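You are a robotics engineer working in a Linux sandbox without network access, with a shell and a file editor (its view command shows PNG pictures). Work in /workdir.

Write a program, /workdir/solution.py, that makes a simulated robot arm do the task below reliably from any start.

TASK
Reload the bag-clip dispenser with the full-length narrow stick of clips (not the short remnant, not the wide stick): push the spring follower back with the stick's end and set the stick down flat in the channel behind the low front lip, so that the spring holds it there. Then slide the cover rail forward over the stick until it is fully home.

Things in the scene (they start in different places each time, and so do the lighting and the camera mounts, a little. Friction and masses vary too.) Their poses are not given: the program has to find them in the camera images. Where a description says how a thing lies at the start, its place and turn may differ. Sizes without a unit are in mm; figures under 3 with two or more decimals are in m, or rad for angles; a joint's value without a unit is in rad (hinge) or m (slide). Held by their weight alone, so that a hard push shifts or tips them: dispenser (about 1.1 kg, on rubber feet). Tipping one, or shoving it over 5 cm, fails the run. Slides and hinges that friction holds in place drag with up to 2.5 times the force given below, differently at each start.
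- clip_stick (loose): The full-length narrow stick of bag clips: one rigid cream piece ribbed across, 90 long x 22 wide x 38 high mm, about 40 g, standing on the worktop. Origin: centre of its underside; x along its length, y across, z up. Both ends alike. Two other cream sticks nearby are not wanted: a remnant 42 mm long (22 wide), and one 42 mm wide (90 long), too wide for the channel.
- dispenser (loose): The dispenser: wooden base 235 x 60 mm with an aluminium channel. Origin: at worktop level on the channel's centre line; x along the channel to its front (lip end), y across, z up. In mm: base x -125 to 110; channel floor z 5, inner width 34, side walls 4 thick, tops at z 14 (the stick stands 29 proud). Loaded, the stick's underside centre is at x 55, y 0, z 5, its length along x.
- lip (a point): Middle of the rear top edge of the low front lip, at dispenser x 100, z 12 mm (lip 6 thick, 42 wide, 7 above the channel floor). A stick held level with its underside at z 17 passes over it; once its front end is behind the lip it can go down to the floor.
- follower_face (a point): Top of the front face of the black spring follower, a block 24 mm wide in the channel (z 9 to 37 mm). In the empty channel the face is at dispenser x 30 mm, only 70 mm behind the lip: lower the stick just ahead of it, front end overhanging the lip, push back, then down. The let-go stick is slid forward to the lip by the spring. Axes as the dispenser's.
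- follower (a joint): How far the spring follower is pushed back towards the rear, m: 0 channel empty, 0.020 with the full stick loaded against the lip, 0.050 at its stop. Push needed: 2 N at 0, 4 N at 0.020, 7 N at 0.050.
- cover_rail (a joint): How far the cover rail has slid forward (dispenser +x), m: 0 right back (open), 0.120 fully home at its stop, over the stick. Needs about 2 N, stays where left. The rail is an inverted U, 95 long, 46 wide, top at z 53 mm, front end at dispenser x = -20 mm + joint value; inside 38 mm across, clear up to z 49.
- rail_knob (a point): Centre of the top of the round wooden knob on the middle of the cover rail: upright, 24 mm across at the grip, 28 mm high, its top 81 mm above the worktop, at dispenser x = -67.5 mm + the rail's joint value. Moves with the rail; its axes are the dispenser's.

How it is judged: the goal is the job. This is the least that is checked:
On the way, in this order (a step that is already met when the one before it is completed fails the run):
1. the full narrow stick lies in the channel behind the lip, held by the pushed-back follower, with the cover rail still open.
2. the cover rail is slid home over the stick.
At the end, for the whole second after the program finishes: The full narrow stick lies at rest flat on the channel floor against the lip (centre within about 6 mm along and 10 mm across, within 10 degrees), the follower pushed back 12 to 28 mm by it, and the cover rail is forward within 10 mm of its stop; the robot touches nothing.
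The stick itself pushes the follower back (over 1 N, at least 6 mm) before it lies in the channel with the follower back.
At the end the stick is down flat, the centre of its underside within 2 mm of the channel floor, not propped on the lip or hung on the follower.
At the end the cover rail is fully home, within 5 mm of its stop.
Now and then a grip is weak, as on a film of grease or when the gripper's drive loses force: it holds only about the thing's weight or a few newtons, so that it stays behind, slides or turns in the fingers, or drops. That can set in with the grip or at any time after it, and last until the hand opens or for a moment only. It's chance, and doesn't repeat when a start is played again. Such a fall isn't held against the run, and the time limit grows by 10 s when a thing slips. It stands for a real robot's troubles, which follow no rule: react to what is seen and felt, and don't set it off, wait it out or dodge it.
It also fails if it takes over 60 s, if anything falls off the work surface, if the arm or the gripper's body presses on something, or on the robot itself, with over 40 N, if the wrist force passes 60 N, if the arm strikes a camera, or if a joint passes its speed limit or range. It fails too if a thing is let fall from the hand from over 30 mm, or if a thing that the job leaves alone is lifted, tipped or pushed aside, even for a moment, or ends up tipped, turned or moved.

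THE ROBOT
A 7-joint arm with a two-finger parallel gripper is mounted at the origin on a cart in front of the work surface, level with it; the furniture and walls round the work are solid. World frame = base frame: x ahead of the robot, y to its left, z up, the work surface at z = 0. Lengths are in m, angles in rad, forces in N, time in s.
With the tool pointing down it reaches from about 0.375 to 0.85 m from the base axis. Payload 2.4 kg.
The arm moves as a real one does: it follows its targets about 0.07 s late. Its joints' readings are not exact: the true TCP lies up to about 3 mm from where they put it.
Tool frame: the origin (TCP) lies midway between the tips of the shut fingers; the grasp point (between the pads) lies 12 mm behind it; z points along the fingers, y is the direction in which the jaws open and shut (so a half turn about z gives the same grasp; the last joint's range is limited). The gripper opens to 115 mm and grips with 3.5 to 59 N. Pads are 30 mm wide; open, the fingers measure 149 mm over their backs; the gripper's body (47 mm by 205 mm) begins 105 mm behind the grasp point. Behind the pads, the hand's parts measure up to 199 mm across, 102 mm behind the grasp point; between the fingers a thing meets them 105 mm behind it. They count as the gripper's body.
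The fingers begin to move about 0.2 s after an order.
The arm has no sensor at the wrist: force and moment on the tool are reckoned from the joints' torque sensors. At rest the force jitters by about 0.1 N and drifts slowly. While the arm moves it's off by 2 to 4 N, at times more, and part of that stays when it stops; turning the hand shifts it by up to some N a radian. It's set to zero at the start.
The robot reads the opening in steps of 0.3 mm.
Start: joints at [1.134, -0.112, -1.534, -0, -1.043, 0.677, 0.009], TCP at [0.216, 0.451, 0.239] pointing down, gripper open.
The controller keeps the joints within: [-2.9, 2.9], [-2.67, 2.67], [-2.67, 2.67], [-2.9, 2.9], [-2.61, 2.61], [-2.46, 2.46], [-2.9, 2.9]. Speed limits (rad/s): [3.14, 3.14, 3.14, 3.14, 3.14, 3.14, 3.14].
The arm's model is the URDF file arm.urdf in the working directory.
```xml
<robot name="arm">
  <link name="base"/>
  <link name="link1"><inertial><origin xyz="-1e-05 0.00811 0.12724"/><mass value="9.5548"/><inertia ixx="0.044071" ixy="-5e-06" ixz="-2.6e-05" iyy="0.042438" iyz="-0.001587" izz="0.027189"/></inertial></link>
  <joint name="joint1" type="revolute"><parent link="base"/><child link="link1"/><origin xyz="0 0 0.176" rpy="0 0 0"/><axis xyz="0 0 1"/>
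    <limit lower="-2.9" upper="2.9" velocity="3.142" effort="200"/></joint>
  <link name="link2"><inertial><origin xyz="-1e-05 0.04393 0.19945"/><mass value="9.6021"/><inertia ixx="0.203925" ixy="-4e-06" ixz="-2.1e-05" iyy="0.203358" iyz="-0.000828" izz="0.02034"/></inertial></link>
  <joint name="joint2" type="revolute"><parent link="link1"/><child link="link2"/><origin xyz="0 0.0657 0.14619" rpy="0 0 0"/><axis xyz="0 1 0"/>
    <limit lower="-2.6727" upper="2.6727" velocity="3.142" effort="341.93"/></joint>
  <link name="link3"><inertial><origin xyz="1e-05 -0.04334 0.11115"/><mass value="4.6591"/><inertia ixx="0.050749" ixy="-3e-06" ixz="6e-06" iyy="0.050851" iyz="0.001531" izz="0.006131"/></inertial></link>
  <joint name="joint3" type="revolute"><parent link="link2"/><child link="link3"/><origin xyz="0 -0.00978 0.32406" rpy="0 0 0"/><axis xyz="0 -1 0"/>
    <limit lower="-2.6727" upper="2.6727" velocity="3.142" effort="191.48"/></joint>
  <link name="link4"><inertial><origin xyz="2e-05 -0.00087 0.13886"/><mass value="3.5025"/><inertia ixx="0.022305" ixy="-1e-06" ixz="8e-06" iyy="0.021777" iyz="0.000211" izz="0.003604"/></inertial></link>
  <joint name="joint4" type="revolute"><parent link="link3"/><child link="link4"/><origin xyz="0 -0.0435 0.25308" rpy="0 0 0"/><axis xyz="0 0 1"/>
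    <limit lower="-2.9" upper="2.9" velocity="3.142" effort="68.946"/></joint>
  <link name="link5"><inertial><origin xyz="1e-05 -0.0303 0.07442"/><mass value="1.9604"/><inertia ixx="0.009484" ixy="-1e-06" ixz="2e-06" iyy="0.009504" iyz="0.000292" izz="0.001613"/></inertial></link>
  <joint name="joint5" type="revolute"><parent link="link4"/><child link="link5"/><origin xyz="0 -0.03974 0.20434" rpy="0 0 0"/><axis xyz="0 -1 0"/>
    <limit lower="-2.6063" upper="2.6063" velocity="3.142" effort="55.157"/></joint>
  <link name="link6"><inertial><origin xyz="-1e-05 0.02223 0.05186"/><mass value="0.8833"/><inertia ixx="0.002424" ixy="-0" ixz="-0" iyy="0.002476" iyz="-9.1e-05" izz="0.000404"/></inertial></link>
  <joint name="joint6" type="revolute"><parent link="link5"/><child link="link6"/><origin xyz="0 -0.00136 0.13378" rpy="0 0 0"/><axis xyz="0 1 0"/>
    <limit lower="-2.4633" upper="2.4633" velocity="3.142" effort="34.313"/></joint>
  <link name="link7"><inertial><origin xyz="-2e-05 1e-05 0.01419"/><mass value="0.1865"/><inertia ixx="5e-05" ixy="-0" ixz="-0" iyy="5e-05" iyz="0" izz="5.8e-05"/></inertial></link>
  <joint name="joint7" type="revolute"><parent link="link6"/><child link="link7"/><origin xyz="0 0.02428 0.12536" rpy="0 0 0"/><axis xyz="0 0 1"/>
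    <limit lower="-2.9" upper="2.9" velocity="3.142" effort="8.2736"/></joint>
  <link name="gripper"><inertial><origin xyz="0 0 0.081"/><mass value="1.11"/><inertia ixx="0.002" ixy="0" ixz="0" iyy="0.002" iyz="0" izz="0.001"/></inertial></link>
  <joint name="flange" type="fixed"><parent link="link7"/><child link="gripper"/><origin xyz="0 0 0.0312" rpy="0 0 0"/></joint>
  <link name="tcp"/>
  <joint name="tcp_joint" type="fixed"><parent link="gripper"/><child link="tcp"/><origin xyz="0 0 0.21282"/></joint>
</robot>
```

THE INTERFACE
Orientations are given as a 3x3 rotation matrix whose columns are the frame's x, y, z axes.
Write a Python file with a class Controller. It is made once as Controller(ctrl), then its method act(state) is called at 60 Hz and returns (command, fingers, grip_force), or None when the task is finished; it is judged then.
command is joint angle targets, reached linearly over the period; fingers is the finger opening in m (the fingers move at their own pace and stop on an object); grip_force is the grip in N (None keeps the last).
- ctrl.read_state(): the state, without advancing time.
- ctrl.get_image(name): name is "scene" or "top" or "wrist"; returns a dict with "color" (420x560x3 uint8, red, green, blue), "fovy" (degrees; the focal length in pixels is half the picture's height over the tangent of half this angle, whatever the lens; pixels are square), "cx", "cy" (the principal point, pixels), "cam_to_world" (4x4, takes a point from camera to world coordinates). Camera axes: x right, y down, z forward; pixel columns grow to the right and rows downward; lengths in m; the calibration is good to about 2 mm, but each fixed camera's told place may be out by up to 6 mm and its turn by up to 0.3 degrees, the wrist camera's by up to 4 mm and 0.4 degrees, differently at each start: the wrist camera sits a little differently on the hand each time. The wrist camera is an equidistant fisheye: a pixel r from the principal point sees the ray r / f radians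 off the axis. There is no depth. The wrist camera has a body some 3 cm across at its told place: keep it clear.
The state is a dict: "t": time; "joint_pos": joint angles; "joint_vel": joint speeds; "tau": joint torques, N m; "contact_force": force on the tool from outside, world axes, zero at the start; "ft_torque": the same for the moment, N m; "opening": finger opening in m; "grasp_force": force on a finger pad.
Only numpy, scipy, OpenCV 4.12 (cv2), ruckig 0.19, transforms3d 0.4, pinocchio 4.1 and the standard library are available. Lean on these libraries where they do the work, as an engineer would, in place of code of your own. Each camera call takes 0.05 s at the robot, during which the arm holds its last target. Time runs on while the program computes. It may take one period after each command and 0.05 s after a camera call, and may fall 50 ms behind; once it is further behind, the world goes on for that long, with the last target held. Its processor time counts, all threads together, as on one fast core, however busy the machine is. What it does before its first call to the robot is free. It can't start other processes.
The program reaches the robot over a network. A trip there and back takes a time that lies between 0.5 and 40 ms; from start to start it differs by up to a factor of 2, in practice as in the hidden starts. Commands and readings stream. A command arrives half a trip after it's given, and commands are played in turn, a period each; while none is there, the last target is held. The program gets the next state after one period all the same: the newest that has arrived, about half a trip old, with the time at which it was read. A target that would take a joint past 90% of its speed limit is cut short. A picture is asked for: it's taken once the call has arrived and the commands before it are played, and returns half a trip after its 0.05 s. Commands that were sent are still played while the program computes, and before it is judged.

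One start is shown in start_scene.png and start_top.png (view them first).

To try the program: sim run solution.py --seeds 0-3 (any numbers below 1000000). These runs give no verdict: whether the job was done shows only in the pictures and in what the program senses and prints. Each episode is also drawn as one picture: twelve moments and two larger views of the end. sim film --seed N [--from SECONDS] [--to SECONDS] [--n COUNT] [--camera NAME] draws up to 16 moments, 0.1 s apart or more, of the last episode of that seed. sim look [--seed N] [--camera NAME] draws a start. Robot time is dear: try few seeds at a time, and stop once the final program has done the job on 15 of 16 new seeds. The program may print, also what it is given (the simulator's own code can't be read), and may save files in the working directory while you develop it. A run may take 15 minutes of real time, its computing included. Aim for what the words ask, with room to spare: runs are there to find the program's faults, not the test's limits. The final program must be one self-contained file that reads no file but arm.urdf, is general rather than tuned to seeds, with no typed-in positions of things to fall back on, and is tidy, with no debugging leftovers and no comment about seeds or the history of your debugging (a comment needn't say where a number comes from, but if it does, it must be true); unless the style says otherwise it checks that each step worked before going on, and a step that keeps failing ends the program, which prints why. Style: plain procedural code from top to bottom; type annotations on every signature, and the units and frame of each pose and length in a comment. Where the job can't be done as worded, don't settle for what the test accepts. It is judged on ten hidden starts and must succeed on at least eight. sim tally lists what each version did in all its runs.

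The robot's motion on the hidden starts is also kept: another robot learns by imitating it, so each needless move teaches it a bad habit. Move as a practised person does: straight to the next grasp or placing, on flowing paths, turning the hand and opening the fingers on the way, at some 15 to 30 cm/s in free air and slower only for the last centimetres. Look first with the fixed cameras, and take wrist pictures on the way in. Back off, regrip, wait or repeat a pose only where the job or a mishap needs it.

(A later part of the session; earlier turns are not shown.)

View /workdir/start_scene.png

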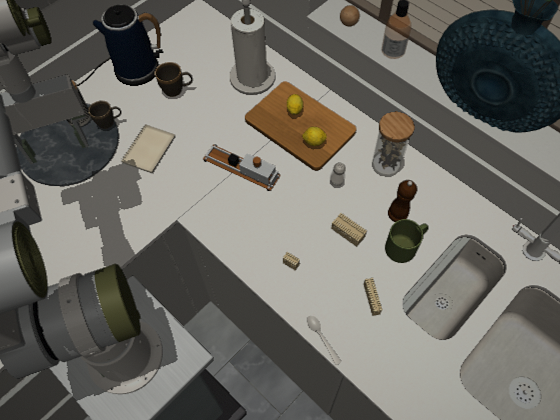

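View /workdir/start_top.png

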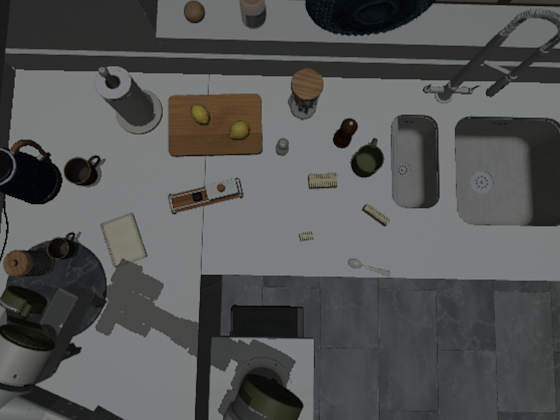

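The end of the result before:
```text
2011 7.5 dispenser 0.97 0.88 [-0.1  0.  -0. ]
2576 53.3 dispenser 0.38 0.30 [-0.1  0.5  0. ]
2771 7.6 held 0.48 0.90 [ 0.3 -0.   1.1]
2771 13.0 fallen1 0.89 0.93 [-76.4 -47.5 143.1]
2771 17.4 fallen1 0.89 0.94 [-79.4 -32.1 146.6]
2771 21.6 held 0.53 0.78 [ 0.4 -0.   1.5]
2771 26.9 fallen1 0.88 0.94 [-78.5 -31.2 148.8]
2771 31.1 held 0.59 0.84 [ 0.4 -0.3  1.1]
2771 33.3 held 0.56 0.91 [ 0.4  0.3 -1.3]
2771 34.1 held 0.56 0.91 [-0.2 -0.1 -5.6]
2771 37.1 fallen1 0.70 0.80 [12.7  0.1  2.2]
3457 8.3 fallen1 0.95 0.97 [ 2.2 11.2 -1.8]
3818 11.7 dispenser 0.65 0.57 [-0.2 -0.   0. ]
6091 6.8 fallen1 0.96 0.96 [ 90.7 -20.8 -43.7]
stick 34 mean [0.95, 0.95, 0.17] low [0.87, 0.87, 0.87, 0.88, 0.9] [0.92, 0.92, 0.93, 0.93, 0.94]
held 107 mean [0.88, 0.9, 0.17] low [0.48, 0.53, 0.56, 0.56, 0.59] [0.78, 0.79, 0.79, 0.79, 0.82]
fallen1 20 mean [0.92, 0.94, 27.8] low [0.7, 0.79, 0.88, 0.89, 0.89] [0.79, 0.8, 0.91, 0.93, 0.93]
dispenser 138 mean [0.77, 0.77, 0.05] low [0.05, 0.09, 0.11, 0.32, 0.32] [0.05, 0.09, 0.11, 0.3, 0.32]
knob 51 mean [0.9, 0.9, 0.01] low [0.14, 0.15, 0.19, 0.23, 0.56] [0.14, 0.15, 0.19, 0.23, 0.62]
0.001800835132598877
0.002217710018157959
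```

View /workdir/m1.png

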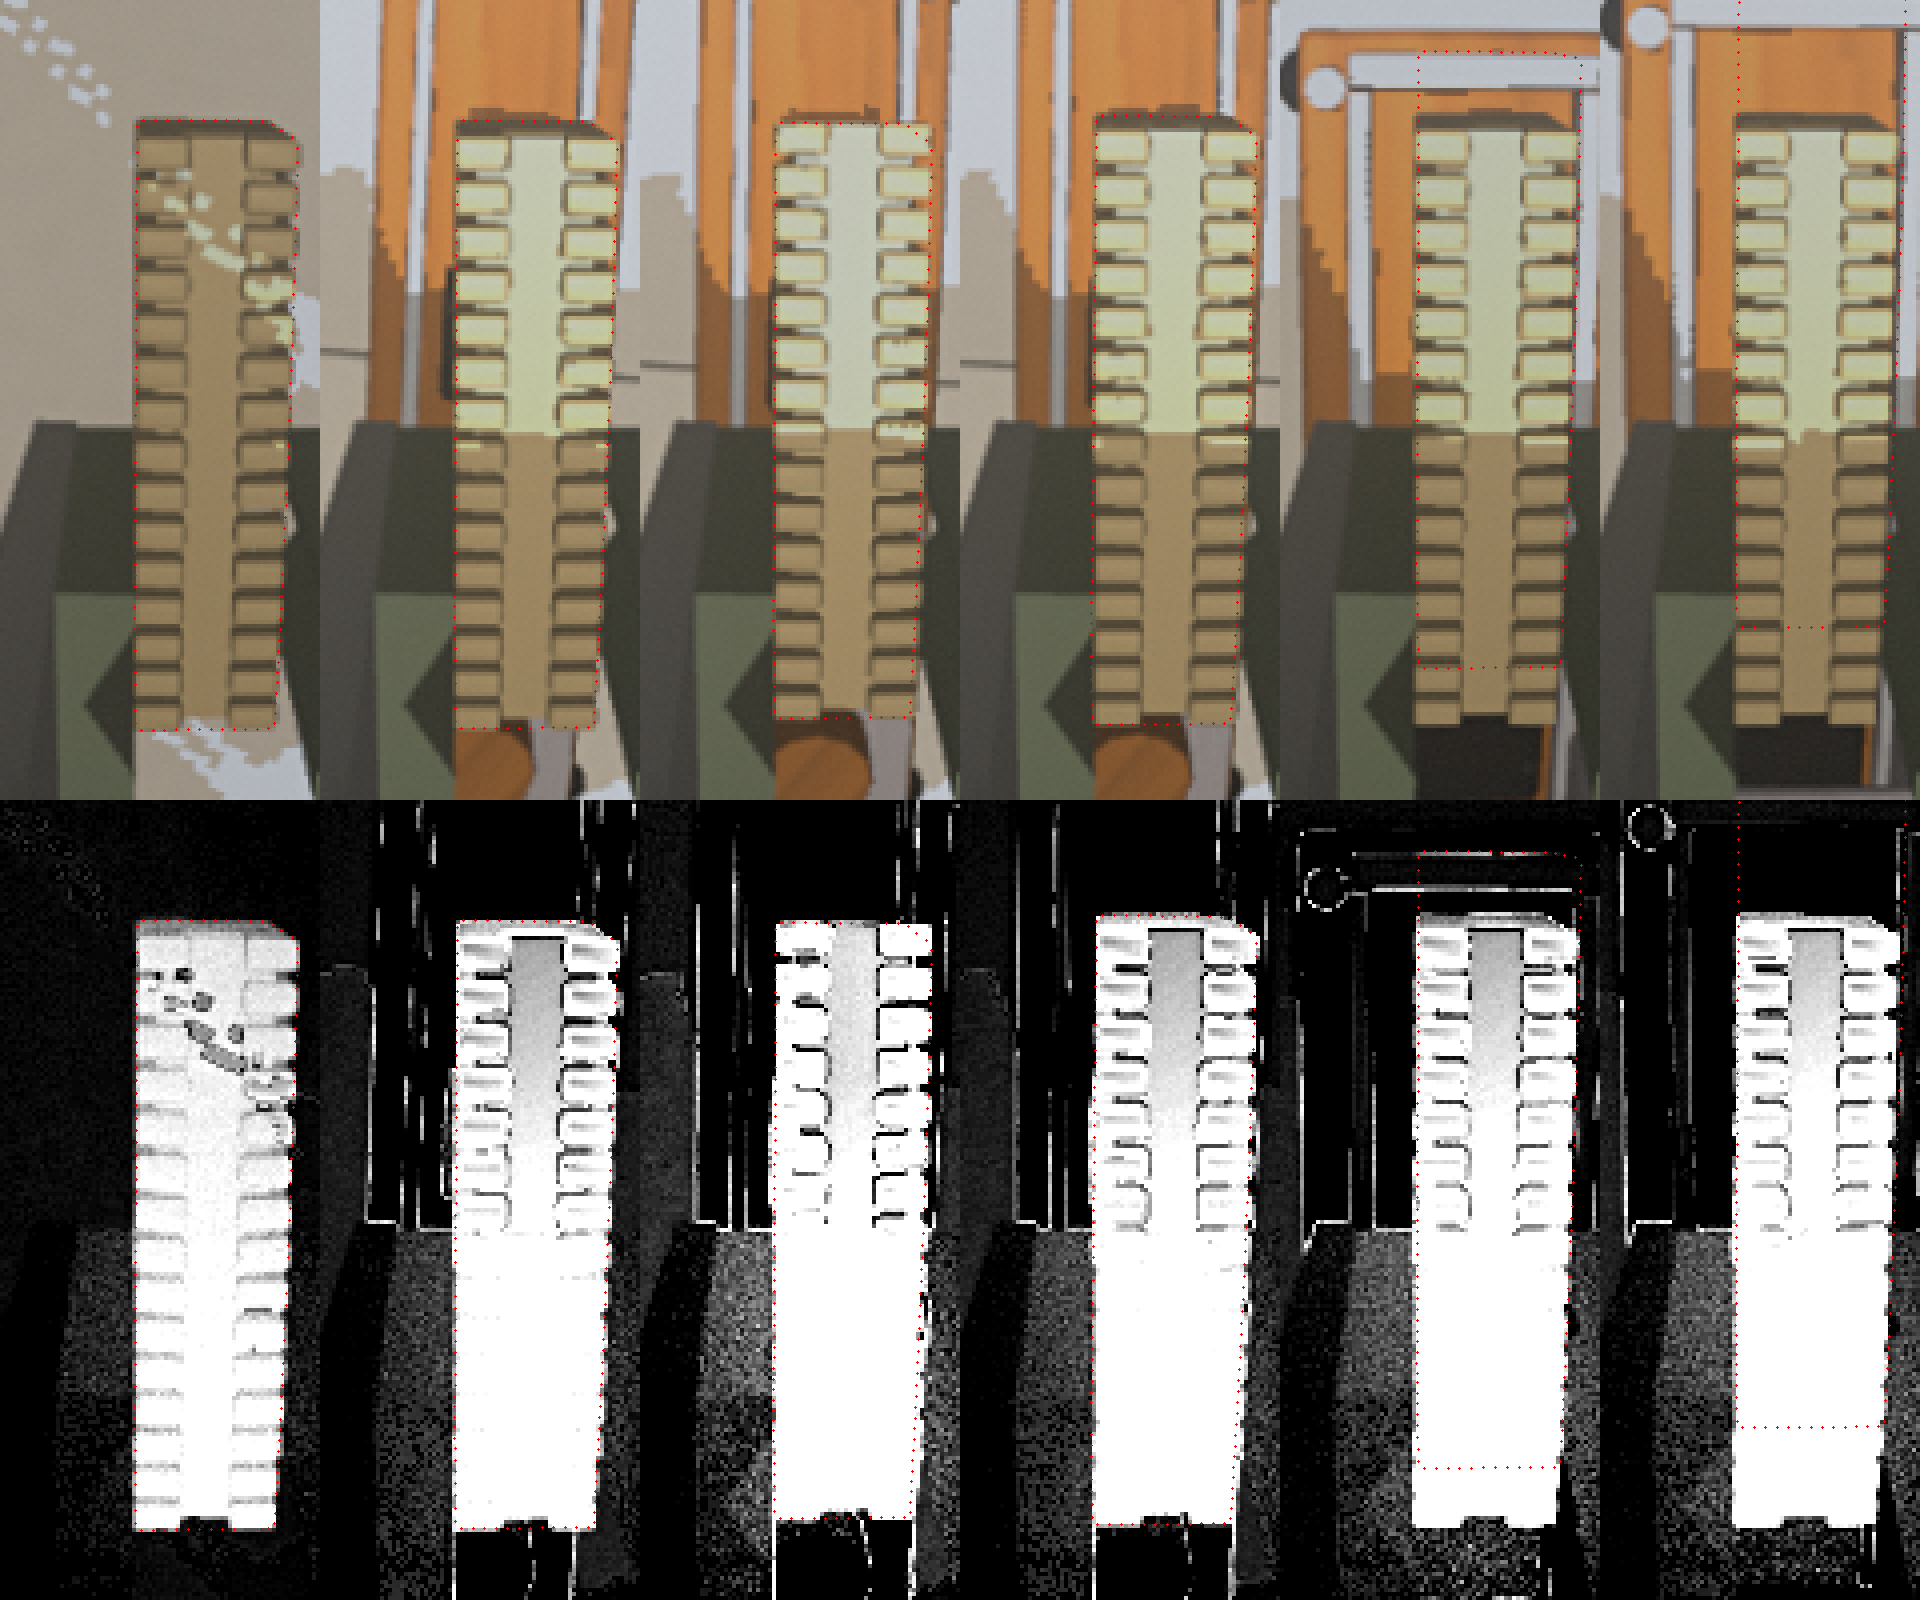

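```bash
cd /workdir && cat > t16.py <<'E'
import pickle,glob,numpy as np,cv2,solution as N,old_solution as O
cv2.setNumThreads(1)
s=pickle.load(open('data/start_1799213230547869960.pkl','rb'))
P=[]
for seed in range(46): P.append((seed,[{**s[c],'color':cv2.imread(f'looks/{c}_{seed}.png')[...,::-1].copy()} for c in('top','scene')]))
for f in sorted(glob.glob('data/run_[0-9]*.pkl')):
    pics=pickle.load(open(f,'rb'))[1];P.append((f[9:13],[pics[0][2],pics[1][2]]))
def two(p):
    v=N.make_view(p,True);v.fisheye=False;return v
R=[]
for name,ps in P:
    row=[]
    for S,mk in((O,lambda p:O.make_view(p,False)),(N,lambda p:N.make_view(p,False)),(N,two)):
        r=[]
        for p in ps:
            v=mk(p);pa=S.cream_patches(v);f=sorted(S.standing_sticks(v,pa,S.STICK),key=lambda a:-a[0]) or [(0,np.eye(4))]
            oth=max([a[0] for a in f if np.linalg.norm(a[1][:3,3]-f[0][1][:3,3])>.03],default=0)
            r+=[f[0][0],oth,max([a[0] for a in S.open_dispensers(v)],default=0)]+[max([a[0] for a in S.standing_sticks(v,pa,z)],default=0) for z in S.OTHER_STICKS]
        row.append(r)
    R.append(row)
R=np.array(R);np.set_printoptions(precision=2,suppress=True,linewidth=200)
print('stick wrong disp wide rem (top, scene)')
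for k in range(3): print('mean',R[:,k].mean(0),'\n min',R[:,k].min(0),'\n max',R[:,k].max(0))
print(R[[n for n,_ in P].index('2771')])
E
python t16.py
```

```text
stick wrong disp wide rem (top, scene)
mean [0.87 0.62 0.85 0.87 0.85 0.88 0.66 0.75 0.88 0.87] 
 min [0.79 0.48 0.81 0.72 0.77 0.83 0.61 0.66 0.8  0.8 ] 
 max [0.92 0.73 0.93 0.93 0.92 0.91 0.77 0.8  0.92 0.9 ]
mean [0.87 0.62 0.85 0.87 0.85 0.88 0.66 0.75 0.88 0.87] 
 min [0.79 0.48 0.81 0.72 0.77 0.83 0.61 0.66 0.8  0.8 ] 
 max [0.92 0.74 0.93 0.93 0.92 0.91 0.77 0.8  0.92 0.9 ]
mean [0.85 0.63 0.85 0.85 0.83 0.87 0.66 0.74 0.87 0.86] 
 min [0.71 0.44 0.81 0.59 0.64 0.79 0.61 0.67 0.76 0.76] 
 max [0.93 0.77 0.93 0.93 0.9  0.91 0.8  0.8  0.92 0.9 ]
[[0.88 0.61 0.89 0.93 0.84 0.86 0.61 0.78 0.83 0.8 ]
 [0.88 0.61 0.89 0.93 0.84 0.86 0.61 0.78 0.83 0.8 ]
 [0.72 0.58 0.86 0.79 0.73 0.84 0.62 0.77 0.76 0.84]]
```

```bash
cd /workdir && awk 'length>120{print FILENAME": "FNR}' solution.py; md5sum solution.py; sim run solution.py --seeds 302,400,401,402,403
```

```text
db63bfd5a3236c1d01a7a05b121b1e65  solution.py
seed 302: ran (16.94 s, 0.09 s of it while the program computed)
  peaks (forces smoothed over 0.04 s; joint_speed as a share of its limit): {'wrist_N': 22.64, 'joint_speed': 0.31}
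  printed:
    Done: the stick is loaded and the rail is home.
seed 400: ran (15.85 s, 0.07 s of it while the program computed)
  peaks (forces smoothed over 0.04 s; joint_speed as a share of its limit): {'wrist_N': 15.25, 'joint_speed': 0.46}
  printed:
    Done: the stick is loaded and the rail is home.
seed 401: ran (16.28 s, 0.07 s of it while the program computed)
  peaks (forces smoothed over 0.04 s; joint_speed as a share of its limit): {'wrist_N': 15.97, 'joint_speed': 0.23}
  printed:
    Done: the stick is loaded and the rail is home.
seed 402: ran (16.46 s, 0.08 s of it while the program computed)
  peaks (forces smoothed over 0.04 s; joint_speed as a share of its limit): {'wrist_N': 15.26, 'joint_speed': 0.34}
  printed:
    Done: the stick is loaded and the rail is home.
seed 403: ran (15.67 s, 0.1 s of it while the program computed)
  peaks (forces smoothed over 0.04 s; joint_speed as a share of its limit): {'wrist_N': 20.37, 'joint_speed': 0.23}
  printed:
    Done: the stick is loaded and the rail is home.
seed 302 drawn, picture: /workdir/pics/film_50_302.png
seed 400 drawn, picture: /workdir/pics/film_50_400.png
seed 401 drawn, picture: /workdir/pics/film_50_401.png
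seed 402 drawn, picture: /workdir/pics/film_50_402.png
seed 403 drawn, picture: /workdir/pics/film_50_403.png
5 run
```

```bash
cd /workdir && sim run solution.py --seeds 404-409
```

```text
seed 404: ran (20.74 s, 0.06 s of it while the program computed)
  peaks (forces smoothed over 0.04 s; joint_speed as a share of its limit): {'wrist_N': 14.76, 'joint_speed': 0.42}
  printed:
    loading the stick, try 1: the grip has gone weak
    Done: the stick is loaded and the rail is home.
seed 405: ran (15.96 s, 0.09 s of it while the program computed)
  peaks (forces smoothed over 0.04 s; joint_speed as a share of its limit): {'wrist_N': 17.72, 'joint_speed': 0.22}
  printed:
    Done: the stick is loaded and the rail is home.
seed 406: ran (15.49 s, 0.12 s of it while the program computed)
  peaks (forces smoothed over 0.04 s; joint_speed as a share of its limit): {'wrist_N': 19.21, 'joint_speed': 0.41}
  printed:
    Done: the stick is loaded and the rail is home.
seed 407: ran (23.67 s, 0.09 s of it while the program computed)
  peaks (forces smoothed over 0.04 s; joint_speed as a share of its limit): {'wrist_N': 23.3, 'joint_speed': 0.28}
  printed:
    loading the stick, try 1: the stick does not lie against the lip
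    Done: the stick is loaded and the rail is home.
seed 408: ran (17.03 s, 0.06 s of it while the program computed)
  peaks (forces smoothed over 0.04 s; joint_speed as a share of its limit): {'wrist_N': 15.81, 'joint_speed': 0.26}
  printed:
    Done: the stick is loaded and the rail is home.
seed 409: ran (16.09 s, 0.06 s of it while the program computed)
  peaks (forces smoothed over 0.04 s; joint_speed as a share of its limit): {'wrist_N': 18.64, 'joint_speed': 0.36}
  printed:
    Done: the stick is loaded and the rail is home.
seed 404 drawn, picture: /workdir/pics/film_56_404.png
seed 405 drawn, picture: /workdir/pics/film_56_405.png
seed 406 drawn, picture: /workdir/pics/film_56_406.png
seed 407 drawn, picture: /workdir/pics/film_56_407.png
seed 408 drawn, picture: /workdir/pics/film_56_408.png
seed 409 drawn, picture: /workdir/pics/film_56_409.png
6 run
```

```bash
cd /workdir && sim film --seed 407 --from 7 --to 19 --n 16 --camera wrist; ls -t pics | head -1
```

View /workdir/pics/part_4_407.png

```text
picture: /workdir/pics/part_4_407.png
part_4_407.png
```

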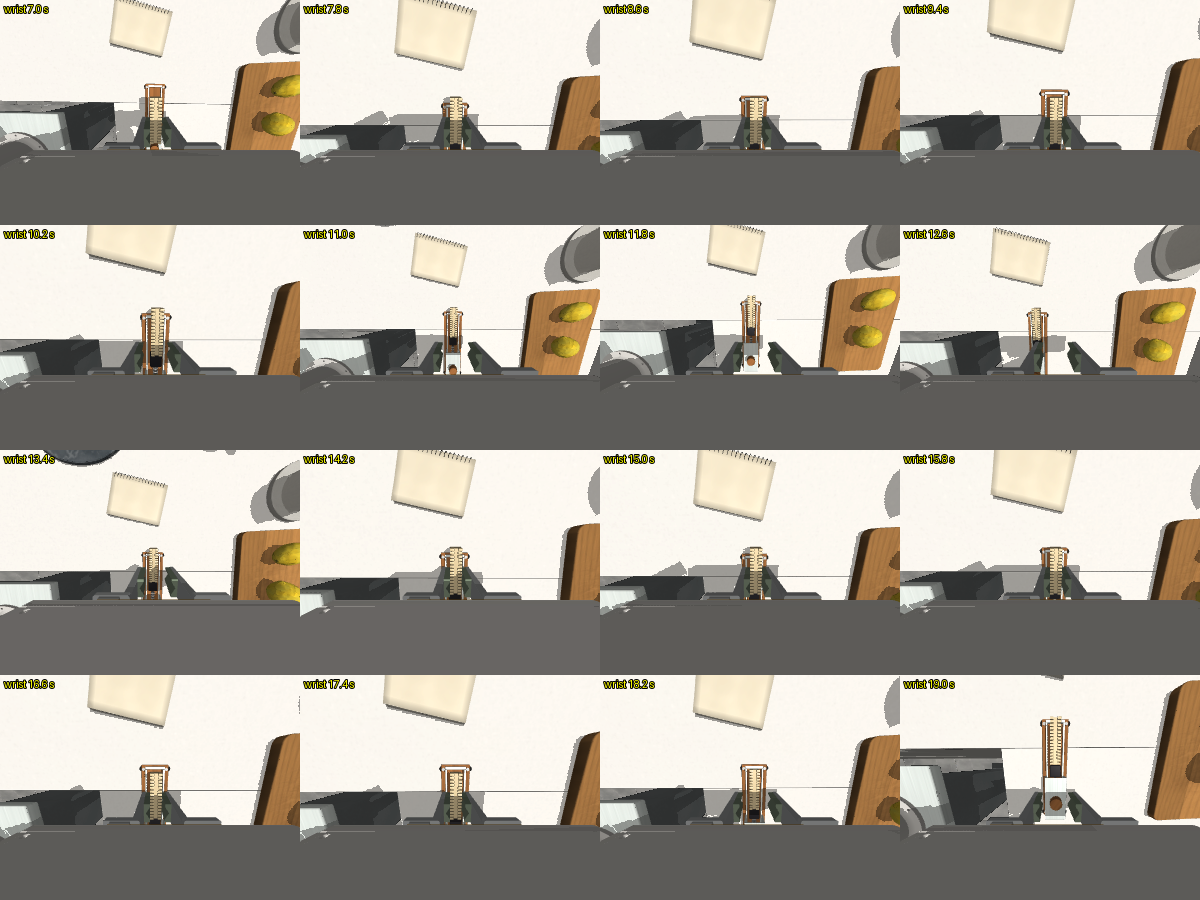

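```bash
cd /workdir && sim film --seed 407 --from 9.1 --to 10.2 --n 12 --camera wrist; python - <<'E'
import cv2,numpy as np
im=cv2.imread('/workdir/pics/part_5_407.png');print(im.shape)
w=im.shape[1]//4;h=im.shape[0]//3
T=[cv2.resize(im[r*h+int(.33*h):r*h+int(.7*h),c*w+int(.43*w):c*w+int(.6*w)],(300,370),interpolation=cv2.INTER_CUBIC) for r in range(3) for c in range(4)]
cv2.imwrite('/workdir/m1.png',np.vstack([np.hstack(T[:6]),np.hstack(T[6:])]))
E
```

View /workdir/m1.png

```text
picture: /workdir/pics/part_5_407.png
(675, 1200, 3)
```

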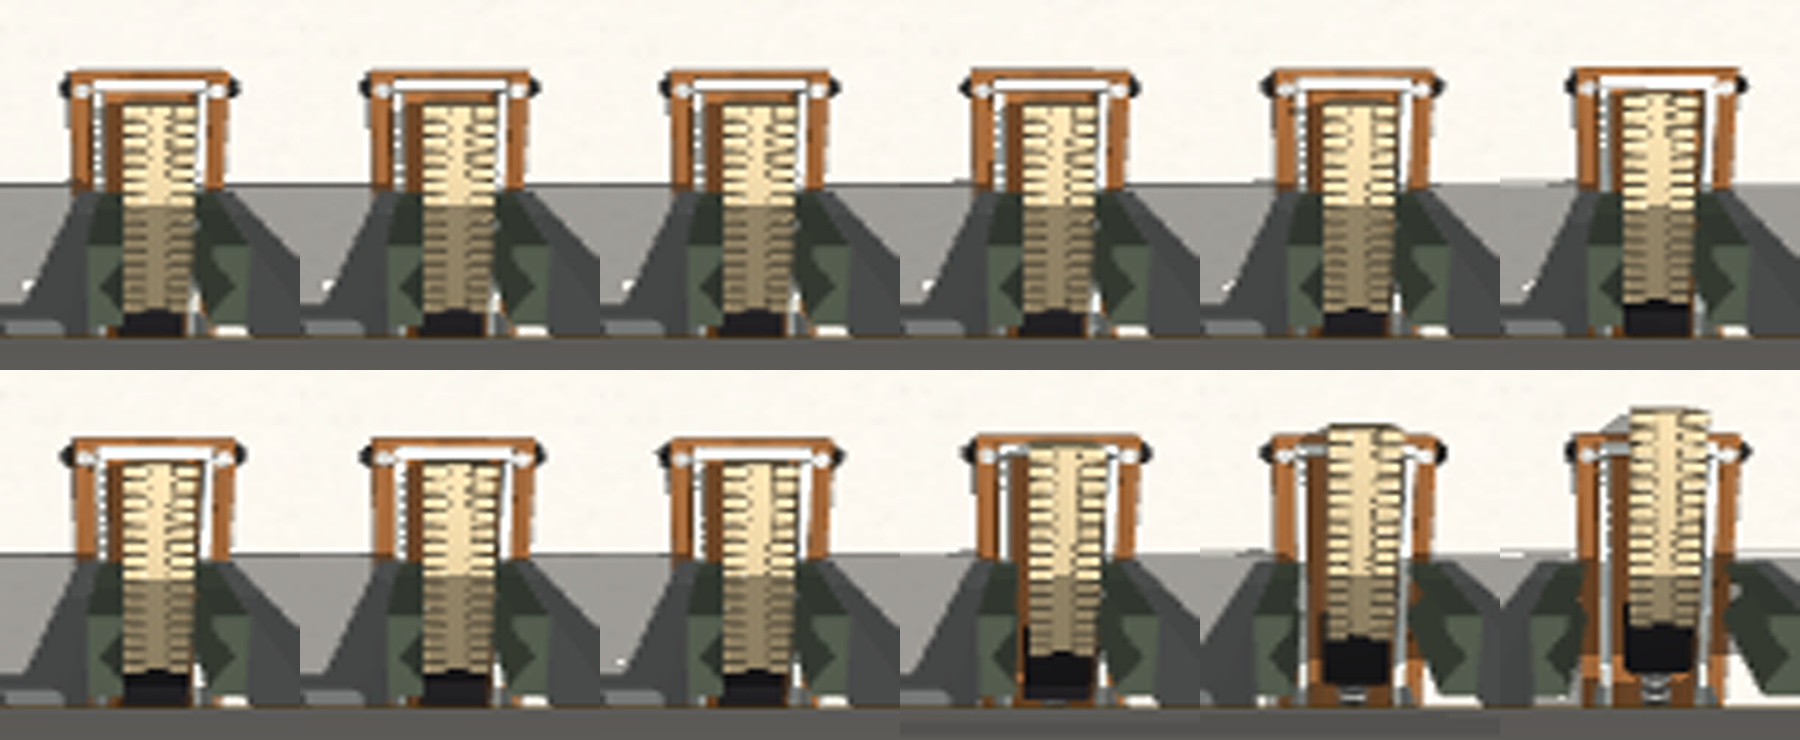

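```bash
cd /workdir && sim run solution.py --seeds 410-415
```

```text
seed 410: ran (16.75 s, 0.09 s of it while the program computed)
  peaks (forces smoothed over 0.04 s; joint_speed as a share of its limit): {'wrist_N': 13.62, 'joint_speed': 0.28}
  printed:
    Done: the stick is loaded and the rail is home.
seed 411: ran (16.51 s, 0.11 s of it while the program computed)
  peaks (forces smoothed over 0.04 s; joint_speed as a share of its limit): {'wrist_N': 14.05, 'joint_speed': 0.26}
  printed:
    Done: the stick is loaded and the rail is home.
seed 412: ran (17.07 s, 0.07 s of it while the program computed)
  peaks (forces smoothed over 0.04 s; joint_speed as a share of its limit): {'wrist_N': 20.09, 'joint_speed': 0.24}
  printed:
    Done: the stick is loaded and the rail is home.
seed 413: ran (16.67 s, 0.07 s of it while the program computed)
  peaks (forces smoothed over 0.04 s; joint_speed as a share of its limit): {'wrist_N': 16.21, 'joint_speed': 0.26}
  printed:
    Done: the stick is loaded and the rail is home.
seed 414: ran (17.06 s, 0.12 s of it while the program computed)
  peaks (forces smoothed over 0.04 s; joint_speed as a share of its limit): {'wrist_N': 26.25, 'joint_speed': 0.29}
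  printed:
    Done: the stick is loaded and the rail is home.
seed 415: ran (15.67 s, 0.07 s of it while the program computed)
  peaks (forces smoothed over 0.04 s; joint_speed as a share of its limit): {'wrist_N': 13.45, 'joint_speed': 0.22}
  printed:
    Done: the stick is loaded and the rail is home.
seed 410 drawn, picture: /workdir/pics/film_62_410.png
seed 411 drawn, picture: /workdir/pics/film_62_411.png
seed 412 drawn, picture: /workdir/pics/film_62_412.png
seed 413 drawn, picture: /workdir/pics/film_62_413.png
seed 414 drawn, picture: /workdir/pics/film_62_414.png
seed 415 drawn, picture: /workdir/pics/film_62_415.png
6 run
```

```bash
cd /workdir && python - <<'E'
import cv2,glob,numpy as np
T=[]
for s in range(400,416):
    im=cv2.imread(glob.glob(f'pics/film_*_{s}.png')[0])
    a=im[55:190,75:235];b=im[450+55:450+190,900+75:900+235];w=im[675+165:675+305,265:355]
    t=np.hstack([cv2.resize(x,(int(x.shape[1]*250/x.shape[0]),250),interpolation=cv2.INTER_CUBIC) for x in(a,b,w)])
    cv2.putText(t,str(s),(4,240),0,.7,(0,0,255),2);T.append(t)
cv2.imwrite('m1.png',np.vstack([np.hstack(T[i:i+2]) for i in range(0,8,2)]))
cv2.imwrite('m2.png',np.vstack([np.hstack(T[i:i+2]) for i in range(8,16,2)]))
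E
sim tally | tail -30; md5sum solution.py; grep -n -i "seed\|debug\|todo" solution.py; wc -l solution.py
```

View /workdir/m1.png

View /workdir/m2.png

```text
versions 1-7: 17 runs
version 8, trial.py: 3 runs, on seeds 14-15,44; peak wrist force 23 N, highest fall 0 mm, largest shift of a thing to be left alone 1 mm
version 9, inj_2.py: 1 runs, on seeds 2; peak wrist force 22 N, highest fall 70 mm, largest shift of a thing to be left alone 1 mm
version 10, inj_3.py: 1 runs, on seeds 3; peak wrist force 20 N, highest fall 0 mm, largest shift of a thing to be left alone 1 mm
version 11, inj_4.py: 2 runs, on seeds 4; peak wrist force 60 N, highest fall 37 mm, largest shift of a thing to be left alone 1 mm
version 12, inj_5.py: 1 runs, on seeds 5; peak wrist force 48 N, highest fall 30 mm, largest shift of a thing to be left alone 0 mm
version 13, inj_5.py: 1 runs, on seeds 5; peak wrist force 18 N, highest fall 30 mm, largest shift of a thing to be left alone 0 mm
version 14, inj_7.py: 1 runs, on seeds 7; peak wrist force 17 N, highest fall 2 mm, largest shift of a thing to be left alone 0 mm
version 15, trial.py: 9 runs, on seeds 100-107,302; peak wrist force 23 N, highest fall 1 mm, largest shift of a thing to be left alone 253 mm
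version 16, solution.py: 4 runs, on seeds 200-203; peak wrist force 20 N, highest fall 0 mm, largest shift of a thing to be left alone 1 mm
version 17, inj_104.py: 1 runs, on seeds 104; peak wrist force 22 N, highest fall 0 mm, largest shift of a thing to be left alone 1 mm
version 18, solution.py: 4 runs, on seeds 300-303; peak wrist force 21 N, highest fall 0 mm, largest shift of a thing to be left alone 1 mm
version 19, solution.py as it stands: 17 runs, on seeds 302,400-415; peak wrist force 26 N, highest fall 0 mm, largest shift of a thing to be left alone 1 mm
db63bfd5a3236c1d01a7a05b121b1e65  solution.py
1286 solution.py
```

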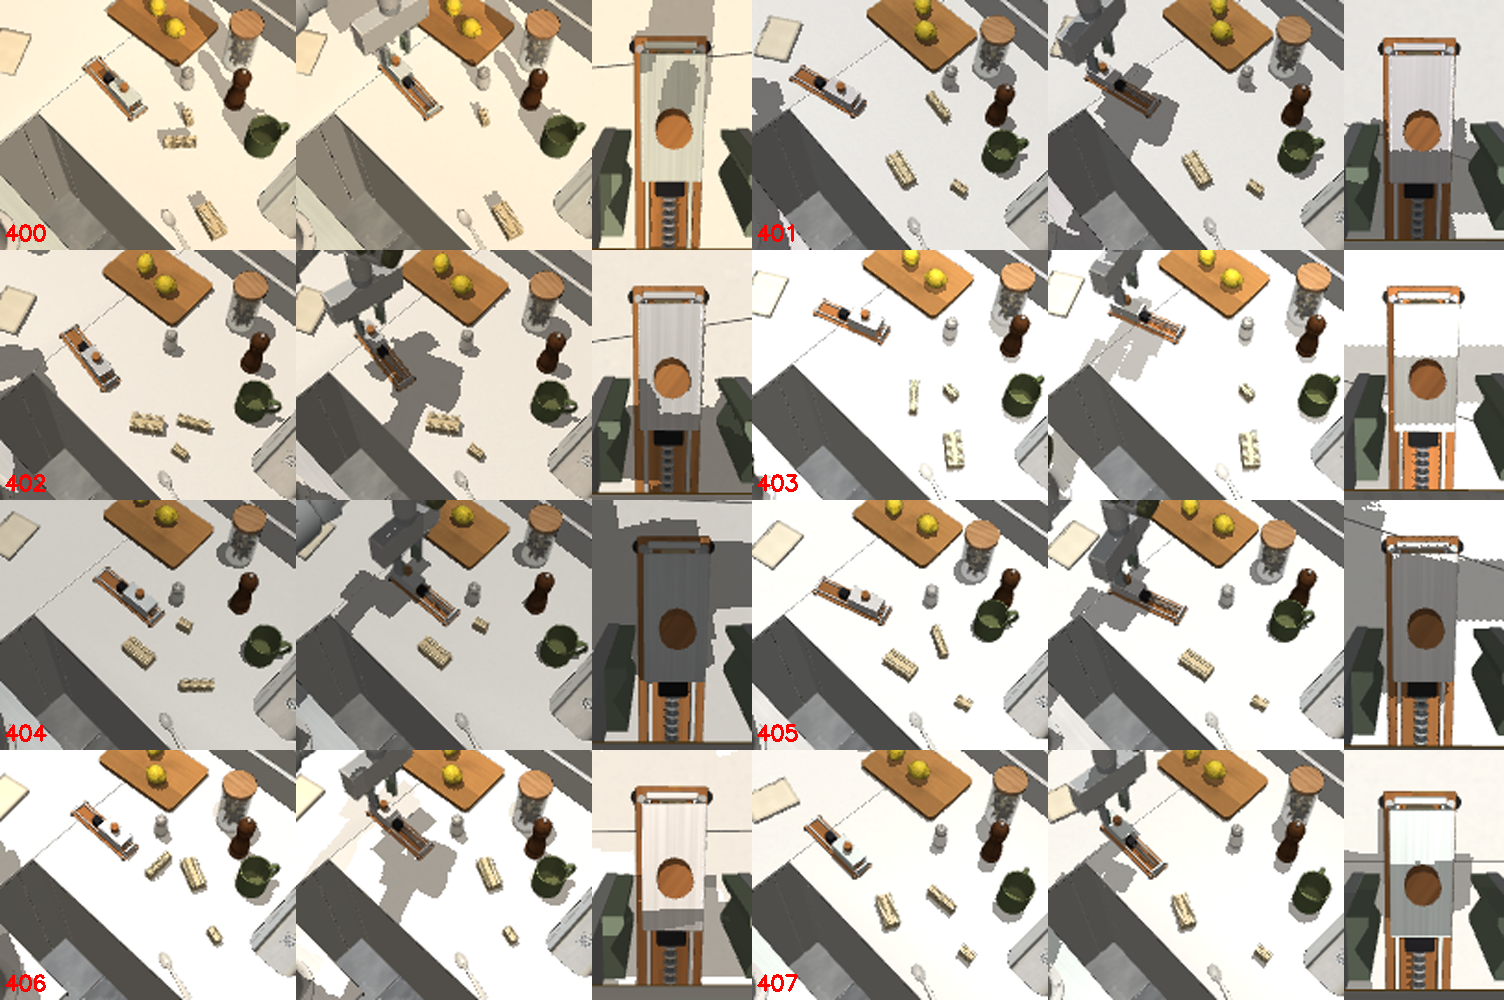

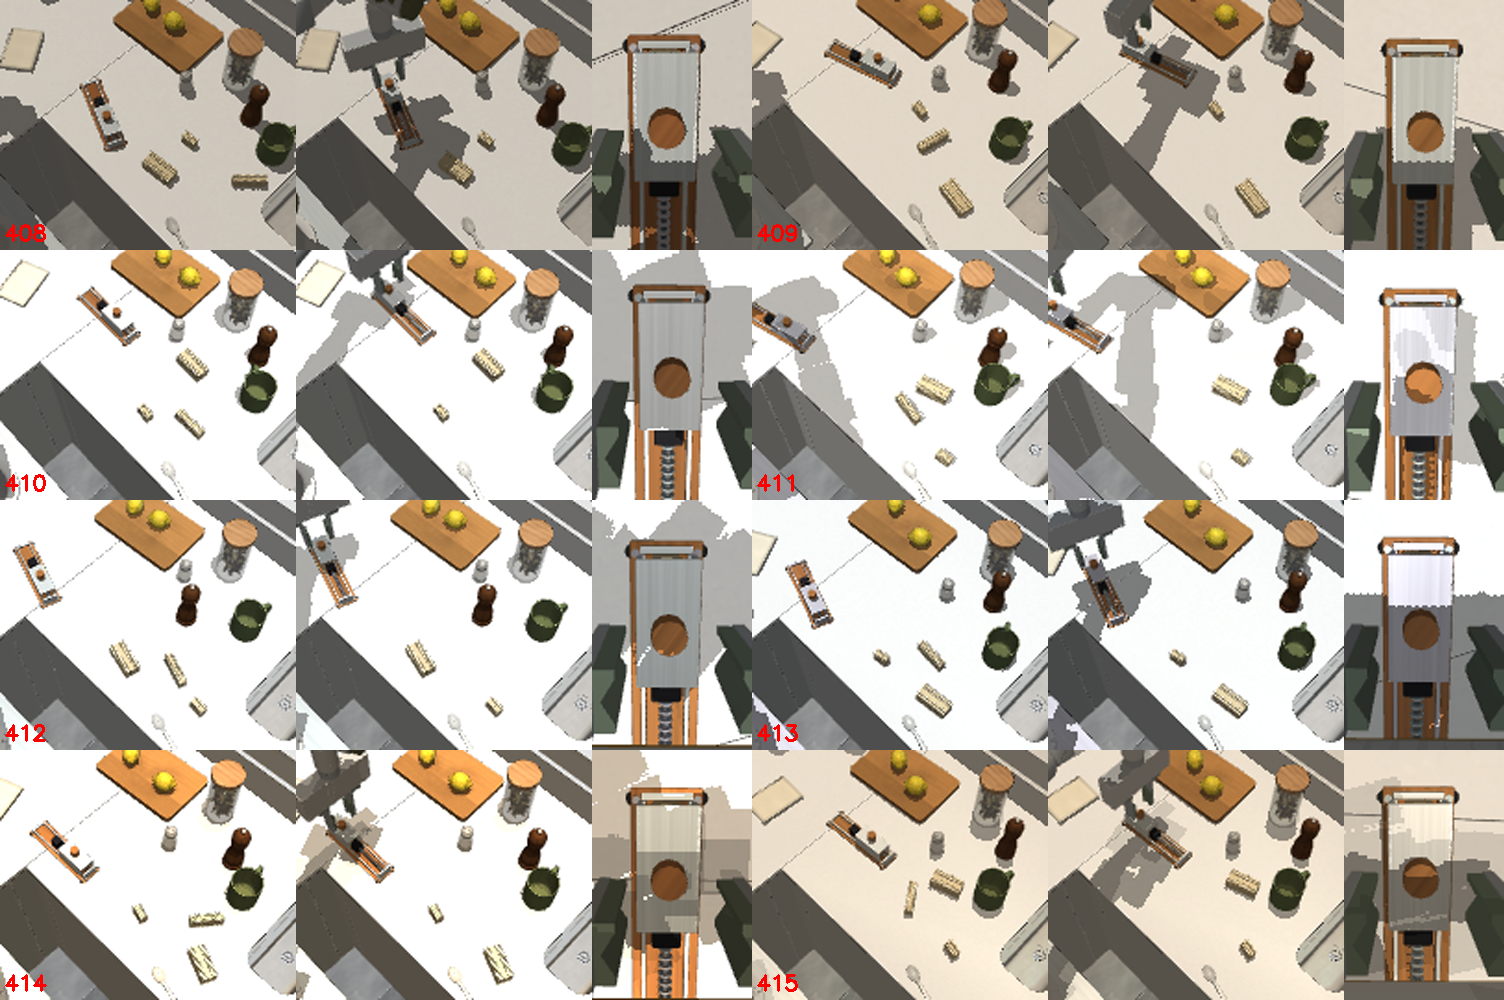

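View /workdir/pics/film_45_302.png

```bash
cd /workdir && sim tally --help 2>&1 | head; sim tally | head -5; python - <<'E'
import pickle,numpy as np,cv2
log,pics,notes=pickle.load(open('/workdir/data/run_2771.pkl','rb'))
cv2.imwrite('/workdir/m1.png',np.vstack([np.hstack([pics[k][2]['color'][...,::-1] for k in r]) for r in((18,19,20),(21,22,23))]))
np.set_printoptions(precision=3,suppress=True)
for st,o,op,mp in log[::15]:
    if 36.5<st['t']<44: print(round(st['t'],2),mp,np.array(st['contact_force']).round(1))
E
```

View /workdir/m1.png

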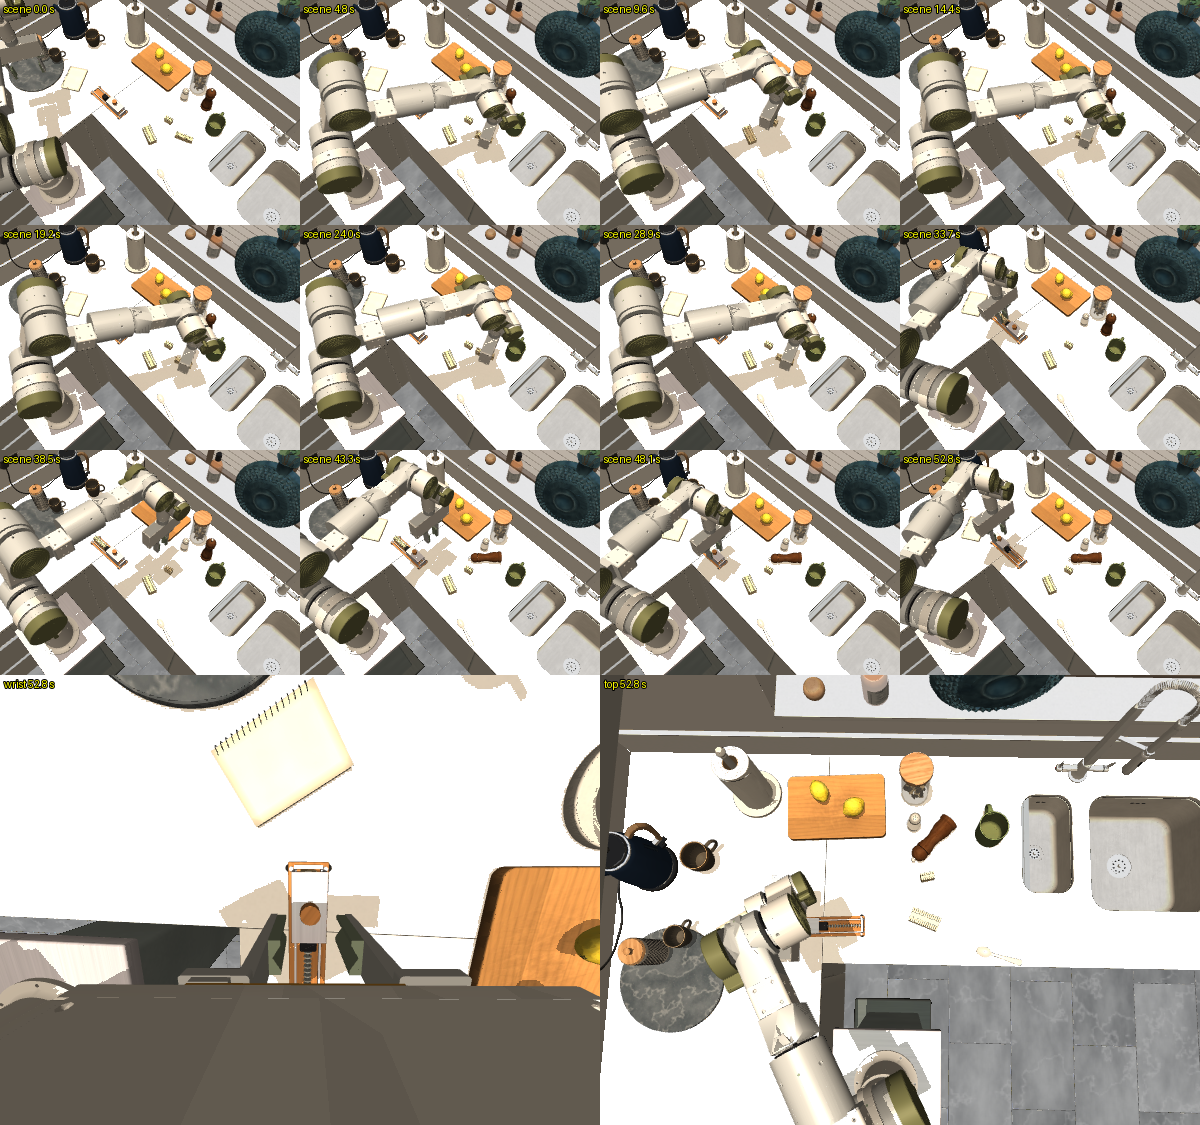

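```text
usage: sim tally [-h] [program]

positional arguments:
  program

options:
  -h, --help  show this help message and exit
versions 1-7: 17 runs
version 8, trial.py: 3 runs, on seeds 14-15,44; peak wrist force 23 N, highest fall 0 mm, largest shift of a thing to be left alone 1 mm
version 9, inj_2.py: 1 runs, on seeds 2; peak wrist force 22 N, highest fall 70 mm, largest shift of a thing to be left alone 1 mm
version 10, inj_3.py: 1 runs, on seeds 3; peak wrist force 20 N, highest fall 0 mm, largest shift of a thing to be left alone 1 mm
version 11, inj_4.py: 2 runs, on seeds 4; peak wrist force 60 N, highest fall 37 mm, largest shift of a thing to be left alone 1 mm
36.56 [ 0.451  0.222  0.135  1.608 -0.002] [-0.3  0.9  0.2]
36.81 [ 0.452  0.197  0.153  1.608 -0.002] [0.9 0.5 0.3]
37.06 [0.451 0.177 0.15  1.605 0.001] [ 0.  -0.4  0.2]
37.44 [ 0.452  0.175  0.15   1.609 -0.   ] [-0.2  1.4  0.3]
37.69 [ 0.478  0.146  0.147  1.609 -0.001] [-1.8  1.6 -0.6]
37.94 [ 0.522  0.093  0.141  1.606 -0.   ] [-0.4  0.8 -1. ]
38.19 [ 0.568  0.041  0.136  1.606 -0.   ] [-0.3  0.6 -0.6]
38.44 [ 0.613 -0.012  0.131  1.606 -0.   ] [ 0.4  1.9 -1. ]
38.69 [ 0.659 -0.065  0.126  1.606 -0.001] [-0.6  1.2 -0.1]
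38.94 [ 0.697 -0.111  0.12   1.604 -0.001] [-0.7 -0.8 -1. ]
39.26 [ 0.711 -0.122  0.123  1.606 -0.001] [ 0.  -0.   0.3]
39.51 [ 0.715 -0.124  0.127  1.606  0.   ] [-1.5  0.4  0.4]
39.76 [ 0.755 -0.123  0.128  1.605  0.   ] [-1.5  0.8 -0.5]
40.01 [ 0.801 -0.122  0.124  1.605 -0.   ] [-2.3 -0.4  2.9]
40.33 [ 0.811 -0.12   0.124  1.605 -0.   ] [-1.7 -1.1 -0. ]
40.58 [ 0.808 -0.118  0.127  1.607 -0.002] [-0.9  0.4 -3. ]
40.83 [ 0.816 -0.134  0.157  1.613  0.002] [0.6 1.  1.3]
41.08 [ 0.813 -0.164  0.15   1.604  0.001] [ 1.2 -1.1  3.2]
41.46 [ 0.813 -0.164  0.15   1.607 -0.   ] [1.  0.7 3.6]
41.71 [ 0.798 -0.147  0.151  1.602  0.003] [ 1.8 -0.3 13. ]
41.96 [ 0.747 -0.096  0.143  1.604 -0.001] [ 0.5 -0.3 -1.3]
42.21 [ 0.701 -0.045  0.14   1.604 -0.   ] [ 0.2 -0.6 -0.4]
42.46 [ 0.654  0.007  0.137  1.604 -0.   ] [-0.8 -0.5 -0.1]
42.71 [ 0.607  0.058  0.133  1.604 -0.   ] [-0.6  1.5 -1.8]
42.96 [ 0.567  0.102  0.13   1.606 -0.001] [-0.6  0.4 -1.4]
43.27 [ 0.555  0.114  0.126  1.605 -0.   ] [-0.7  1.1 -1.2]
43.52 [0.549 0.114 0.124 1.605 0.   ] [ 1.   0.4 -1.2]
43.77 [ 0.507  0.113  0.125  1.606 -0.   ] [ 0.6  0.4 -0.4]
```

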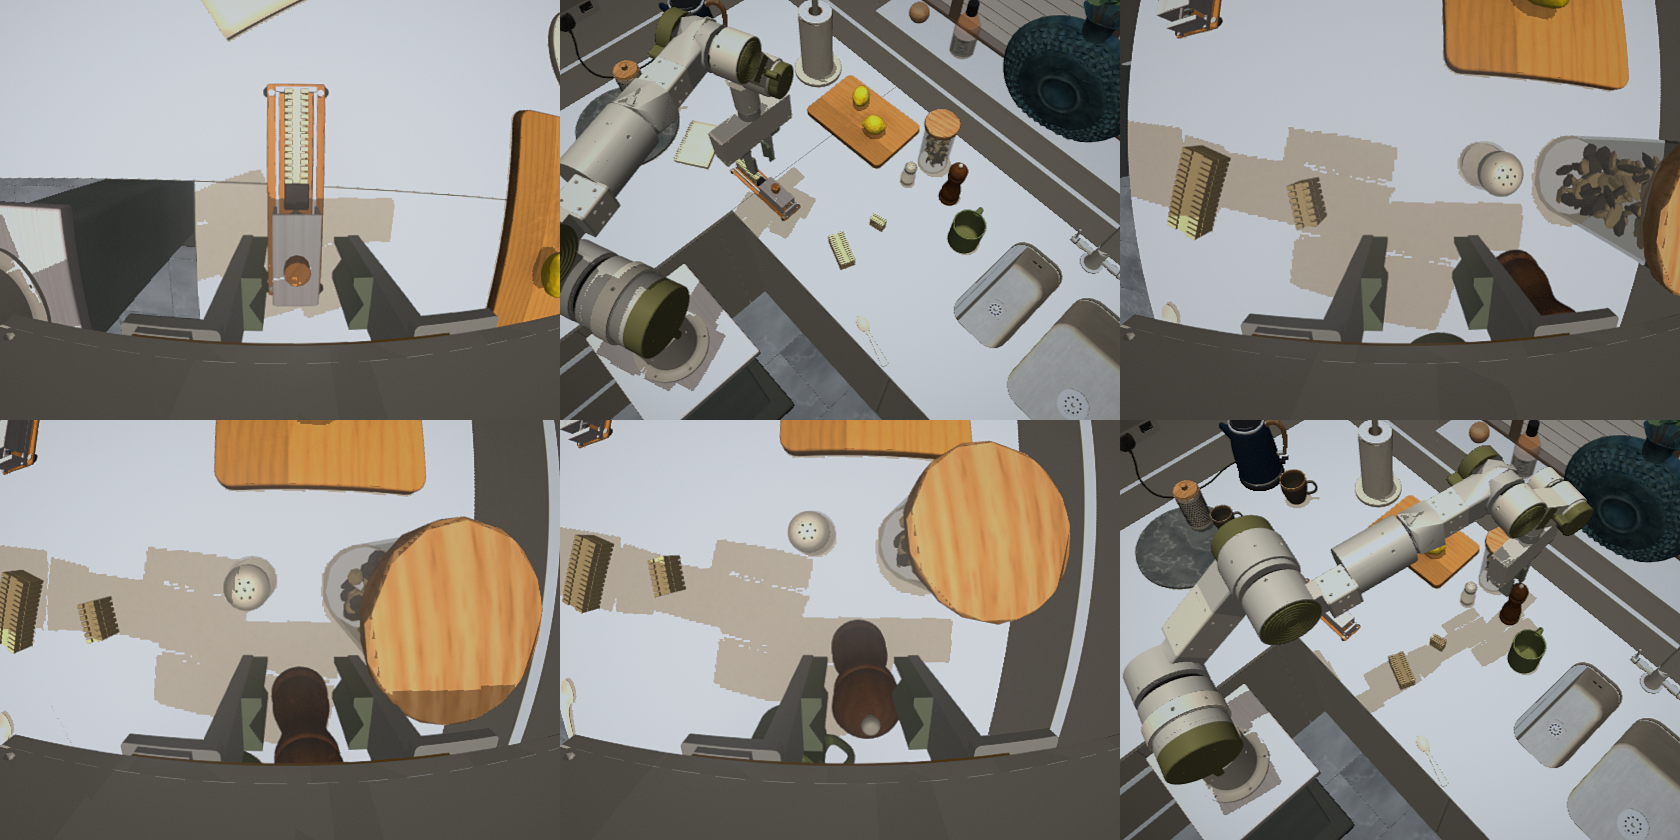

